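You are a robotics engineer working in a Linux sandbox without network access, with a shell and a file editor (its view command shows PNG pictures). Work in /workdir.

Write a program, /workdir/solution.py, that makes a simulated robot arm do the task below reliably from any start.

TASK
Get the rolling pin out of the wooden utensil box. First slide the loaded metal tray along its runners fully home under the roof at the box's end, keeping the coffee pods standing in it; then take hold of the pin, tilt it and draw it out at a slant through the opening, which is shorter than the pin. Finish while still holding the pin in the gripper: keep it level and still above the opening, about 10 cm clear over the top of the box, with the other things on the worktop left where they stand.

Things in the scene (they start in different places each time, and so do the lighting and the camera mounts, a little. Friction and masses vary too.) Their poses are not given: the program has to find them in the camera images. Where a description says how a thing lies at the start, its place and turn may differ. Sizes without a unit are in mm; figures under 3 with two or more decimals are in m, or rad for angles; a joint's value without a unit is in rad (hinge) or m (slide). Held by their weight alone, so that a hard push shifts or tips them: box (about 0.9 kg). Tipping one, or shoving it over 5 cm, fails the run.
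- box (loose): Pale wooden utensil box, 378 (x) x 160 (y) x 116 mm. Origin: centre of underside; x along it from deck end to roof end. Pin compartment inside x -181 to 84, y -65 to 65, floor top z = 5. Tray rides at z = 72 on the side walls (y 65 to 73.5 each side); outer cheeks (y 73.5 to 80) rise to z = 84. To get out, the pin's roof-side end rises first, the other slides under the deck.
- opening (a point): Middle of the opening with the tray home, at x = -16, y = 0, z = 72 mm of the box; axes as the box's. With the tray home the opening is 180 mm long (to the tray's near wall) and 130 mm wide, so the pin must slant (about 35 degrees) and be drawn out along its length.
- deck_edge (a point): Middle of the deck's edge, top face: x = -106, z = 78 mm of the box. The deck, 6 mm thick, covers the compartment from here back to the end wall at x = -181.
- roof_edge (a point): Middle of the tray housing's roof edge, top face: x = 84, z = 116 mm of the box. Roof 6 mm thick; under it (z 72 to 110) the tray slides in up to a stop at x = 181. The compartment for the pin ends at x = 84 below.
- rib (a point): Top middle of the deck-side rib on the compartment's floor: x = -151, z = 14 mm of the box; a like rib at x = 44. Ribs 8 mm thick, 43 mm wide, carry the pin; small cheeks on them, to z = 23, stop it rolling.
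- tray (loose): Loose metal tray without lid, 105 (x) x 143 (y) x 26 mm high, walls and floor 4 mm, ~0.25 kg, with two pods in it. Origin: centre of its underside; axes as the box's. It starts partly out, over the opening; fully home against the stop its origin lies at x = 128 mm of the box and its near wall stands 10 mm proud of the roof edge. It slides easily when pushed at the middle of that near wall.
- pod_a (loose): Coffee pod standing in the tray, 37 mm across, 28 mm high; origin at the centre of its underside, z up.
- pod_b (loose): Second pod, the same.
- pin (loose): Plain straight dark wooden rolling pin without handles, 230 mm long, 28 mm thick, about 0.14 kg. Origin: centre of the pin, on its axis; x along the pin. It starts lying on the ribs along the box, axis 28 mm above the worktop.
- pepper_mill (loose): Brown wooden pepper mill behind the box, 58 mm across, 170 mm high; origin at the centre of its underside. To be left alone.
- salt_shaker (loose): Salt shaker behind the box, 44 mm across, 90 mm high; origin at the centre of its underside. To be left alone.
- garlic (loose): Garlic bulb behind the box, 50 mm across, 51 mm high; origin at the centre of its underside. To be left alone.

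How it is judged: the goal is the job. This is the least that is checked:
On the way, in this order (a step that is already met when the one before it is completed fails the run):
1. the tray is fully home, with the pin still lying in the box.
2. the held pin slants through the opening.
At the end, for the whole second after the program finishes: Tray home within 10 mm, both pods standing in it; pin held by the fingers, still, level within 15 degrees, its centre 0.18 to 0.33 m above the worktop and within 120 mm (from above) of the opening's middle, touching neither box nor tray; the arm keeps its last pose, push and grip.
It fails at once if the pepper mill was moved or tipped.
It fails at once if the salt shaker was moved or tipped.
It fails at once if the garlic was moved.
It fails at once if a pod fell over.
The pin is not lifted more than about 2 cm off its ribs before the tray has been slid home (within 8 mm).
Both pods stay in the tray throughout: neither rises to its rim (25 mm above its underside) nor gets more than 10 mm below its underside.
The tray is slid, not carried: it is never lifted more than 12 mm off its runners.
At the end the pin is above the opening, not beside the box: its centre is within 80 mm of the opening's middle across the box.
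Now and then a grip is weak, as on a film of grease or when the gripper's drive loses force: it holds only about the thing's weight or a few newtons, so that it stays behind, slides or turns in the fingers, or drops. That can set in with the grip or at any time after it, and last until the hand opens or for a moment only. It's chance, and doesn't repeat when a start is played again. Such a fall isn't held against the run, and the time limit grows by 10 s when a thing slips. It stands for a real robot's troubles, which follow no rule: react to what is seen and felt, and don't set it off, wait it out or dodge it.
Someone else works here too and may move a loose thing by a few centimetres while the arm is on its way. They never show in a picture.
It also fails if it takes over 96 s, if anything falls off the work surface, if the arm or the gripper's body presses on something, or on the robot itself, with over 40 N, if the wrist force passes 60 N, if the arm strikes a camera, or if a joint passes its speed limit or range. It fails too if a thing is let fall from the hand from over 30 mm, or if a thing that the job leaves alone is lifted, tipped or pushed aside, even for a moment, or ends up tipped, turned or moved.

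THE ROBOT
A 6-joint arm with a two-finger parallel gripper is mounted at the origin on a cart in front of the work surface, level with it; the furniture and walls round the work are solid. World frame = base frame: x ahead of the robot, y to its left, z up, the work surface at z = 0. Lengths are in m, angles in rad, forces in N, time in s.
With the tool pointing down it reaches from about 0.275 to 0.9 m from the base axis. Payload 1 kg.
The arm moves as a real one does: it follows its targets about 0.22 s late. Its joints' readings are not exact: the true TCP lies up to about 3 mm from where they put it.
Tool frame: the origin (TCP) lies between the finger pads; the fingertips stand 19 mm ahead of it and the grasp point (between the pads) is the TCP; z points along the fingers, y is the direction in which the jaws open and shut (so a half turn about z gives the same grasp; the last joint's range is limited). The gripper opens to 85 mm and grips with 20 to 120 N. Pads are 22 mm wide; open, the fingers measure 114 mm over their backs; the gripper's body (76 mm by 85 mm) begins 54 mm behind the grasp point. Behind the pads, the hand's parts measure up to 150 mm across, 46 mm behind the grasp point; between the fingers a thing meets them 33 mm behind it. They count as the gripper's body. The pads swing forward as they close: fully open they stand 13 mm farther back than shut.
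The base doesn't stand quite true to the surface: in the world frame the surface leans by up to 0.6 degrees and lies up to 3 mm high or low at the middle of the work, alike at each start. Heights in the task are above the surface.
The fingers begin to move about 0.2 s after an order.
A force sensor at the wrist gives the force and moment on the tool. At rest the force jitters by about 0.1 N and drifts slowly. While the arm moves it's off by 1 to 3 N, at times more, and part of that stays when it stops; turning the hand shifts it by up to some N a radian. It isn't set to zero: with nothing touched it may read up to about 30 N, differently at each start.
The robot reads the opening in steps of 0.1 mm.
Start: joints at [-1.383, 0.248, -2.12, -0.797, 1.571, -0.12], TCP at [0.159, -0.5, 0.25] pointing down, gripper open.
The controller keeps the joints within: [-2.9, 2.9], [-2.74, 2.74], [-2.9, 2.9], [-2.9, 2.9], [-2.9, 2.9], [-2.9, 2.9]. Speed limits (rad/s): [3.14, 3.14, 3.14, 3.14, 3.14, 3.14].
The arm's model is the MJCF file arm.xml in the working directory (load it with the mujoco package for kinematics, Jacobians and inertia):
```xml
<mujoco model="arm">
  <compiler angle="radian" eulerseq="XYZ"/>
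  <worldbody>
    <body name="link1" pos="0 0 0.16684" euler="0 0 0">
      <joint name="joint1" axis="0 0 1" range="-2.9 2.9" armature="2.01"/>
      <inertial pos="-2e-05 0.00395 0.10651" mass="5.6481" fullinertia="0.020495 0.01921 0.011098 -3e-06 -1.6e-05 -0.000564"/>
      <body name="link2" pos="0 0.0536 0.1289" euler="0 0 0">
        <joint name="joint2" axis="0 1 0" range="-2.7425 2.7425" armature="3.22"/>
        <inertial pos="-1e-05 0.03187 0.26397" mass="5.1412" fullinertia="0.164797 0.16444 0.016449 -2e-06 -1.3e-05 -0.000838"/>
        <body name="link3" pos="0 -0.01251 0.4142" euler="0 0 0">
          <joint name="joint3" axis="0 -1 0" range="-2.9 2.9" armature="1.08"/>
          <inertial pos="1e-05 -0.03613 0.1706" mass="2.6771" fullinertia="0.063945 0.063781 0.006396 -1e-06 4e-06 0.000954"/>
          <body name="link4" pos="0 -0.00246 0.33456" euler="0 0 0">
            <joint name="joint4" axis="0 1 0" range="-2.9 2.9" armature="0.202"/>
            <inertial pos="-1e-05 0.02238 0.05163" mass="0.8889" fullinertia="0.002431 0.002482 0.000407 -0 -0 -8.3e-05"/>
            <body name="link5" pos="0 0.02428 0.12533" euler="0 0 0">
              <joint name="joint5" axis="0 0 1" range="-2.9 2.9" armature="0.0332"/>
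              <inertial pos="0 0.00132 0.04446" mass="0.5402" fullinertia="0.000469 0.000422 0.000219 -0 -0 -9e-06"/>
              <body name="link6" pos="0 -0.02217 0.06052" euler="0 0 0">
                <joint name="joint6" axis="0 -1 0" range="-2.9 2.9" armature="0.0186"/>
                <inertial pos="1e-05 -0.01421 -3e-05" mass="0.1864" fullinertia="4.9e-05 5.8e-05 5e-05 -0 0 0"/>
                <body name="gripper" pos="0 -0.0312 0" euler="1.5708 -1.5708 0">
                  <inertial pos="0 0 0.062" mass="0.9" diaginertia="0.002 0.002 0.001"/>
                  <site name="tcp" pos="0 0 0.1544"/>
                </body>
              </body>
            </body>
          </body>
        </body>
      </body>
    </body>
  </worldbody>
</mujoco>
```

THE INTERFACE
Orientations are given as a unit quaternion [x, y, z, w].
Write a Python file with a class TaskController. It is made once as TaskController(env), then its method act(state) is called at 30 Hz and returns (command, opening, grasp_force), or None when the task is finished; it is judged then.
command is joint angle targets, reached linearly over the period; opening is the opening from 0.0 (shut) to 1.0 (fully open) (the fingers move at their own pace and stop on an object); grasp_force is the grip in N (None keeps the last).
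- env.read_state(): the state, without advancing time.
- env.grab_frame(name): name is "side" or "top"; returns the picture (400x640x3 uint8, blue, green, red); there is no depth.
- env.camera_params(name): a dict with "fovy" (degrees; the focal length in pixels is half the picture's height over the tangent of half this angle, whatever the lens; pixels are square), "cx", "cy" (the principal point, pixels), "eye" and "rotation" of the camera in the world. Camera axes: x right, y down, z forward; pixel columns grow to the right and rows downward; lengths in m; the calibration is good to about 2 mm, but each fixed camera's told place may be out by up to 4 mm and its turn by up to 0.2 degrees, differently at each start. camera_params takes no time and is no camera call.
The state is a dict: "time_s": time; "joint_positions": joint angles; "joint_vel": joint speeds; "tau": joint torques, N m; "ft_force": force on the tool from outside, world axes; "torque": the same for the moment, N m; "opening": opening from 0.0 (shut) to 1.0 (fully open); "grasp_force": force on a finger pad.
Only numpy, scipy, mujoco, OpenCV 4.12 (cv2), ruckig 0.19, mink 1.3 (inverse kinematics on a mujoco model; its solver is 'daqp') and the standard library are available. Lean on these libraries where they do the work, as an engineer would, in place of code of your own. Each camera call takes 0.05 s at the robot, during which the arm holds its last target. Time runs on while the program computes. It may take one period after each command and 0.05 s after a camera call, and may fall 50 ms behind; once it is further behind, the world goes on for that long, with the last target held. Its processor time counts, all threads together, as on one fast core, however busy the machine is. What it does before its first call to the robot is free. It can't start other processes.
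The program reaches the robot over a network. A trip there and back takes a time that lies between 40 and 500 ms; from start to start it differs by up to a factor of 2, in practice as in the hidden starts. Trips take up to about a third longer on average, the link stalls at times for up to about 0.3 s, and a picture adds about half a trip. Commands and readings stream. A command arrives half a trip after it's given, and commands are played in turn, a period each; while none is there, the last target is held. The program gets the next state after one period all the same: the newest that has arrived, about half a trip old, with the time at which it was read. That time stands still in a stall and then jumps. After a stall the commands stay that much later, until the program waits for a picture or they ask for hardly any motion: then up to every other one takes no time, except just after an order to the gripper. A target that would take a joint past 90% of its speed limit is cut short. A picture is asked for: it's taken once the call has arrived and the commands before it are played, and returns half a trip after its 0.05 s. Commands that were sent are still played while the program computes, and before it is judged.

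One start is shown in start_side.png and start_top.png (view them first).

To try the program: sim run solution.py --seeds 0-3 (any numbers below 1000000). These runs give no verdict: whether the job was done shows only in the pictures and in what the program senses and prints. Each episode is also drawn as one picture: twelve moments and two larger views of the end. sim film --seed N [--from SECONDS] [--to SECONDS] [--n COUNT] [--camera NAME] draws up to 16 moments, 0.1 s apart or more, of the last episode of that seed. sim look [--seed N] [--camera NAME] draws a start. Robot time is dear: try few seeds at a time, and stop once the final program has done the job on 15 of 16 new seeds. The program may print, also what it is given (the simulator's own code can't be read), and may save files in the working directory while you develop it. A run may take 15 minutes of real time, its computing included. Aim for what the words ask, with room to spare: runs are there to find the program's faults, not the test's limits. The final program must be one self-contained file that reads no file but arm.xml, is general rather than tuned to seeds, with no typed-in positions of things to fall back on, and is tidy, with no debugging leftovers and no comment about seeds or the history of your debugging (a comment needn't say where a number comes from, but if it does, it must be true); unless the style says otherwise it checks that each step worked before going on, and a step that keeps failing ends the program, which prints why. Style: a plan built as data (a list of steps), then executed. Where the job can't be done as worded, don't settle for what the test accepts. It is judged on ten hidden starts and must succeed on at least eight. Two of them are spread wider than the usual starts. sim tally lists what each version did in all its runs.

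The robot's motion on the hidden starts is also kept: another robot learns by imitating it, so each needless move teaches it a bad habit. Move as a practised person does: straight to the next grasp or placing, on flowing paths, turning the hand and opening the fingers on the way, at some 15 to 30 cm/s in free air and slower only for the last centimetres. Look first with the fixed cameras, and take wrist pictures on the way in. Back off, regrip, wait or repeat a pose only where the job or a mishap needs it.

```bash
cd /workdir; ls -la; cat arm.xml | head -5; sim --help; nproc
```

View /workdir/start_side.png

View /workdir/start_top.png

```text
total 772
drwxr-xr-x  3 agent agent   4096 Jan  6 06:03 .
drwxr-xr-x 23 root  root    4096 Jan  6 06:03 ..
-rw-r--r--  1 agent agent   2079 Jan  1  1970 arm.xml
drwxr-xr-x  2 agent agent   4096 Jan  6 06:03 pics
-rw-r--r--  1 agent agent 414333 Jan  1  1970 start_side.png
-rw-r--r--  1 agent agent 353191 Jan  1  1970 start_top.png
<mujoco model="arm">
  <compiler angle="radian" eulerseq="XYZ"/>
  <worldbody>
    <body name="link1" pos="0 0 0.16684" euler="0 0 0">
      <joint name="joint1" axis="0 0 1" range="-2.9 2.9" armature="2.01"/>
usage: sim [-h] {run,look,film,tally} ...

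positional arguments:
  {run,look,film,tally}

options:
  -h, --help            show this help message and exit
4
```

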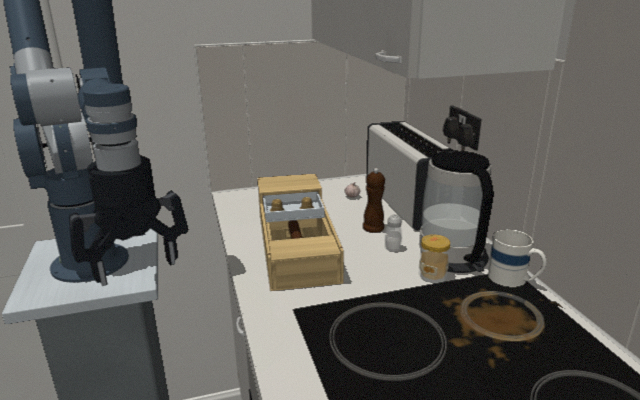

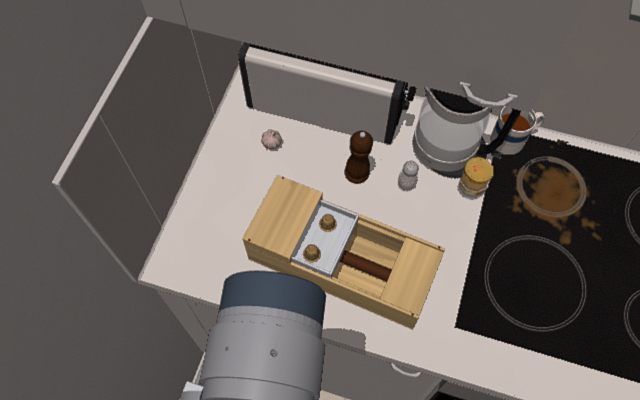

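```bash
cd /workdir; for c in run look film tally; do sim $c --help; done; ls pics; sim tally
cat > probe.py <<'E'
import numpy as np, cv2, pickle, time
class TaskController:
    def __init__(s, env):
        s.env=env
        st=env.read_state(); print(st)
        d={}
        for n in ("top","side"):
            d[n]=(env.grab_frame(n),env.camera_params(n)); print(d[n][1], env.read_state()['time_s'])
        import os
        os.makedirs('data',exist_ok=True)
        pickle.dump(d,open('data/s%d.pkl'%len(os.listdir('data')),'wb'))
    def act(s,st): return None
E
```

```text
usage: sim run [-h] [--seeds SEEDS] [--film] program

positional arguments:
  program

options:
  -h, --help     show this help message and exit
  --seeds SEEDS
  --film
usage: sim look [-h] [--seed SEED] [--camera CAMERA]

options:
  -h, --help       show this help message and exit
  --seed SEED
  --camera CAMERA
usage: sim film [-h] [--seed SEED] [--from START] [--to STOP] [--n N]
                [--camera CAMERA]

options:
  -h, --help       show this help message and exit
  --seed SEED
  --from START
  --to STOP
  --n N
  --camera CAMERA
usage: sim tally [-h] [program]

positional arguments:
  program

options:
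  -h, --help  show this help message and exit
no runs yet
```

```bash
cd /workdir; time sim run probe.py --seeds 0-5; ls pics data; time sim look --seed 7; ls pics
```

```text
seed 0: ran (2.08 s)
  peaks (forces smoothed over 0.04 s; joint_speed as a share of its limit): {'wrist_N': 0.04, 'joint_speed': 0.0}
  printed:
    {'time_s': 0.0, 'joint_positions': array([-1.38308523,  0.24763015, -2.12678223, -0.79077377,  1.57081763,
           -0.12010845]), 'joint_vel': array([ 0.0003454 , -0.00036204, -0.00239445, -0.00062522, -0.00250853,
            0.00026295]), 'tau': array([-1.90701367e-02, -2.76192495e+01,  1.19035621e+01, -3.45086021e+00,
            4.82704696e-03,  4.70472756e-03]), 'ft_force': array([ 2.57031713,  4.86997477, -8.15273097]), 'torque': array([ 0.16113335, -0.01093242,  0.04528637]), 'grasp_force': 0.0, 'opening': 0.9997189695550351}
    {'fovy': 35.552821091133026, 'cx': 319.620400581252, 'cy': 202.76924778682533, 'eye': array([ 0.0074356 , -0.15784515,  1.26525148]), 'rotation': array([ 0.77900696, -0.58160004,  0.13987641, -0.18794717])} 0.275
    {'fovy': 42.983616713378964, 'cx': 321.8458590419685, 'cy': 199.61698116198278, 'eye': array([ 0.20832835, -1.16518831,  0.60647776]), 'rotation': array([ 0.82237921, -0.13386604,  0.07612842, -0.54770136])} 0.6667
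seed 1: ran (2.44 s)
  peaks (forces smoothed over 0.04 s; joint_speed as a share of its limit): {'wrist_N': 0.04, 'joint_speed': 0.0}
  printed:
    {'time_s': 0.0, 'joint_positions': array([-1.3830811 ,  0.24763393, -2.12678798, -0.79077787,  1.5708188 ,
           -0.12009754]), 'joint_vel': array([-0.00111346,  0.00066635, -0.0020833 ,  0.00016499,  0.00155102,
            0.0021037 ]), 'tau': array([-1.64239345e-02, -2.76352511e+01,  1.19096016e+01, -3.44904801e+00,
            1.83115043e-02,  1.11871992e-02]), 'ft_force': array([ 0.70583235, -4.6927227 , -2.10364189]), 'torque': array([0.019858  , 0.00343327, 0.01370259]), 'grasp_force': 0.0, 'opening': 0.9997189695550351}
    {'fovy': 35.552821091133026, 'cx': 319.620400581252, 'cy': 202.76924778682533, 'eye': array([ 0.0096845 , -0.16928054,  1.2623151 ]), 'rotation': array([ 0.77306763, -0.59395086,  0.12984084, -0.18091481])} 0.4083
    {'fovy': 42.983616713378964, 'cx': 321.8458590419685, 'cy': 199.61698116198278, 'eye': array([ 0.22586183, -1.16006897,  0.62945267]), 'rotation': array([ 0.83282143, -0.12594197,  0.07434111, -0.5338731 ])} 0.9583
seed 2: ran (2.46 s)
  peaks (forces smoothed over 0.04 s; joint_speed as a share of its limit): {'wrist_N': 0.04, 'joint_speed': 0.0}
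  printed:
    {'time_s': 0.0, 'joint_positions': array([-1.38307555,  0.24763407, -2.12678533, -0.79077415,  1.57081431,
           -0.12009423]), 'joint_vel': array([-0.00137654, -0.0006508 ,  0.00105975,  0.00101395,  0.00052881,
           -0.00128828]), 'tau': array([-1.90262996e-02, -2.76460076e+01,  1.19030852e+01, -3.45110347e+00,
            5.93430180e-03, -8.96639278e-03]), 'ft_force': array([-0.19280336, -1.74708288, -7.00976866]), 'torque': array([ 0.03728709, -0.10491971,  0.02652187]), 'grasp_force': 0.0, 'opening': 0.9997189695550351}
    {'fovy': 35.552821091133026, 'cx': 319.620400581252, 'cy': 202.76924778682533, 'eye': array([-0.00578878, -0.17594157,  1.28893118]), 'rotation': array([ 0.77223709, -0.59234935,  0.1326837 , -0.18752906])} 0.4
    {'fovy': 42.983616713378964, 'cx': 321.8458590419685, 'cy': 199.61698116198278, 'eye': array([ 0.230386  , -1.16633529,  0.62416273]), 'rotation': array([ 0.82252335, -0.12761216,  0.07401077, -0.54926577])} 0.975
seed 3: ran (2.45 s)
  peaks (forces smoothed over 0.04 s; joint_speed as a share of its limit): {'wrist_N': 0.04, 'joint_speed': 0.0}
  printed:
    {'time_s': 0.0, 'joint_positions': array([-1.38307955,  0.24763333, -2.12678945, -0.79077462,  1.57082435,
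           -0.12009971]), 'joint_vel': array([-1.72396461e-03,  1.34852564e-03, -5.09310650e-05,  1.43389847e-03,
           -1.16624078e-03, -7.92861405e-04]), 'tau': array([-2.92395632e-02, -2.76640794e+01,  1.19003361e+01, -3.43741323e+00,
            1.16926307e-02, -1.92630471e-03]), 'ft_force': array([2.31386683, 0.02835508, 0.28964213]), 'torque': array([-0.00955321, -0.02879454,  0.02454194]), 'grasp_force': 0.0, 'opening': 0.9997189695550351}
    {'fovy': 35.552821091133026, 'cx': 319.620400581252, 'cy': 202.76924778682533, 'eye': array([ 0.00969283, -0.17647592,  1.28426342]), 'rotation': array([ 0.78354901, -0.57860319,  0.13144576, -0.18436729])} 0.3917
    {'fovy': 42.983616713378964, 'cx': 321.8458590419685, 'cy': 199.61698116198278, 'eye': array([ 0.20799125, -1.16967231,  0.62050507]), 'rotation': array([ 0.82893276, -0.11493209,  0.09018198, -0.53993361])} 0.975
seed 4: ran (2.01 s)
  peaks (forces smoothed over 0.04 s; joint_speed as a share of its limit): {'wrist_N': 0.04, 'joint_speed': 0.0}
  printed:
    {'time_s': 0.0, 'joint_positions': array([-1.38308013,  0.2476341 , -2.1267865 , -0.79077131,  1.57081966,
           -0.12009999]), 'joint_vel': array([-0.00094011,  0.00079403, -0.00088186, -0.00068888, -0.00172318,
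            0.00076477]), 'tau': array([-2.11544081e-02, -2.76554755e+01,  1.19002814e+01, -3.44626434e+00,
           -4.97873648e-03, -6.85396405e-03]), 'ft_force': array([-5.80140145, -0.51947518, -1.73514529]), 'torque': array([-0.02676277,  0.15713815,  0.05792867]), 'grasp_force': 0.0, 'opening': 0.9997189695550351}
    {'fovy': 35.552821091133026, 'cx': 319.620400581252, 'cy': 202.76924778682533, 'eye': array([ 0.01146367, -0.17077461,  1.2597812 ]), 'rotation': array([ 0.76330787, -0.60229251,  0.13787479, -0.18866736])} 0.2667
    {'fovy': 42.983616713378964, 'cx': 321.8458590419685, 'cy': 199.61698116198278, 'eye': array([ 0.21497152, -1.15811175,  0.62996908]), 'rotation': array([ 0.82781428, -0.1196819 ,  0.09011344, -0.54062865])} 0.6167
seed 5: ran (2.12 s)
  peaks (forces smoothed over 0.04 s; joint_speed as a share of its limit): {'wrist_N': 0.04, 'joint_speed': 0.0}
  printed:
    {'time_s': 0.0, 'joint_positions': array([-1.38307924,  0.24762973, -2.12678757, -0.79078091,  1.57082044,
           -0.12010518]), 'joint_vel': array([-1.36290039e-04,  2.52092665e-03, -1.31030749e-03, -1.63012792e-03,
           -9.92921224e-05,  2.29777411e-04]), 'tau': array([-1.99473840e-02, -2.76778406e+01,  1.18880590e+01, -3.44064000e+00,
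           -8.25388170e-03,  5.50475728e-03]), 'ft_force': array([ 1.08521708, -5.71744245, -1.12849037]), 'torque': array([-0.39846871, -0.04299012, -0.17562604]), 'grasp_force': 0.0, 'opening': 0.9997189695550351}
    {'fovy': 35.552821091133026, 'cx': 319.620400581252, 'cy': 202.76924778682533, 'eye': array([-0.01473661, -0.17033041,  1.28921145]), 'rotation': array([ 0.76903607, -0.59411863,  0.13950789, -0.19011611])} 0.2917
    {'fovy': 42.983616713378964, 'cx': 321.8458590419685, 'cy': 199.61698116198278, 'eye': array([ 0.23791335, -1.17001369,  0.61418467]), 'rotation': array([ 0.8250618 , -0.12002026,  0.0674273 , -0.54801618])} 0.6833
6 run
data:
s0.pkl
s1.pkl
s2.pkl
s3.pkl
s4.pkl
s5.pkl

pics:
picture: /workdir/pics/look_1.png
look_1.png

real	0m20.165s
user	0m0.039s
sys	0m0.012s

real	0m3.497s
user	0m0.030s
sys	0m0.004s
```

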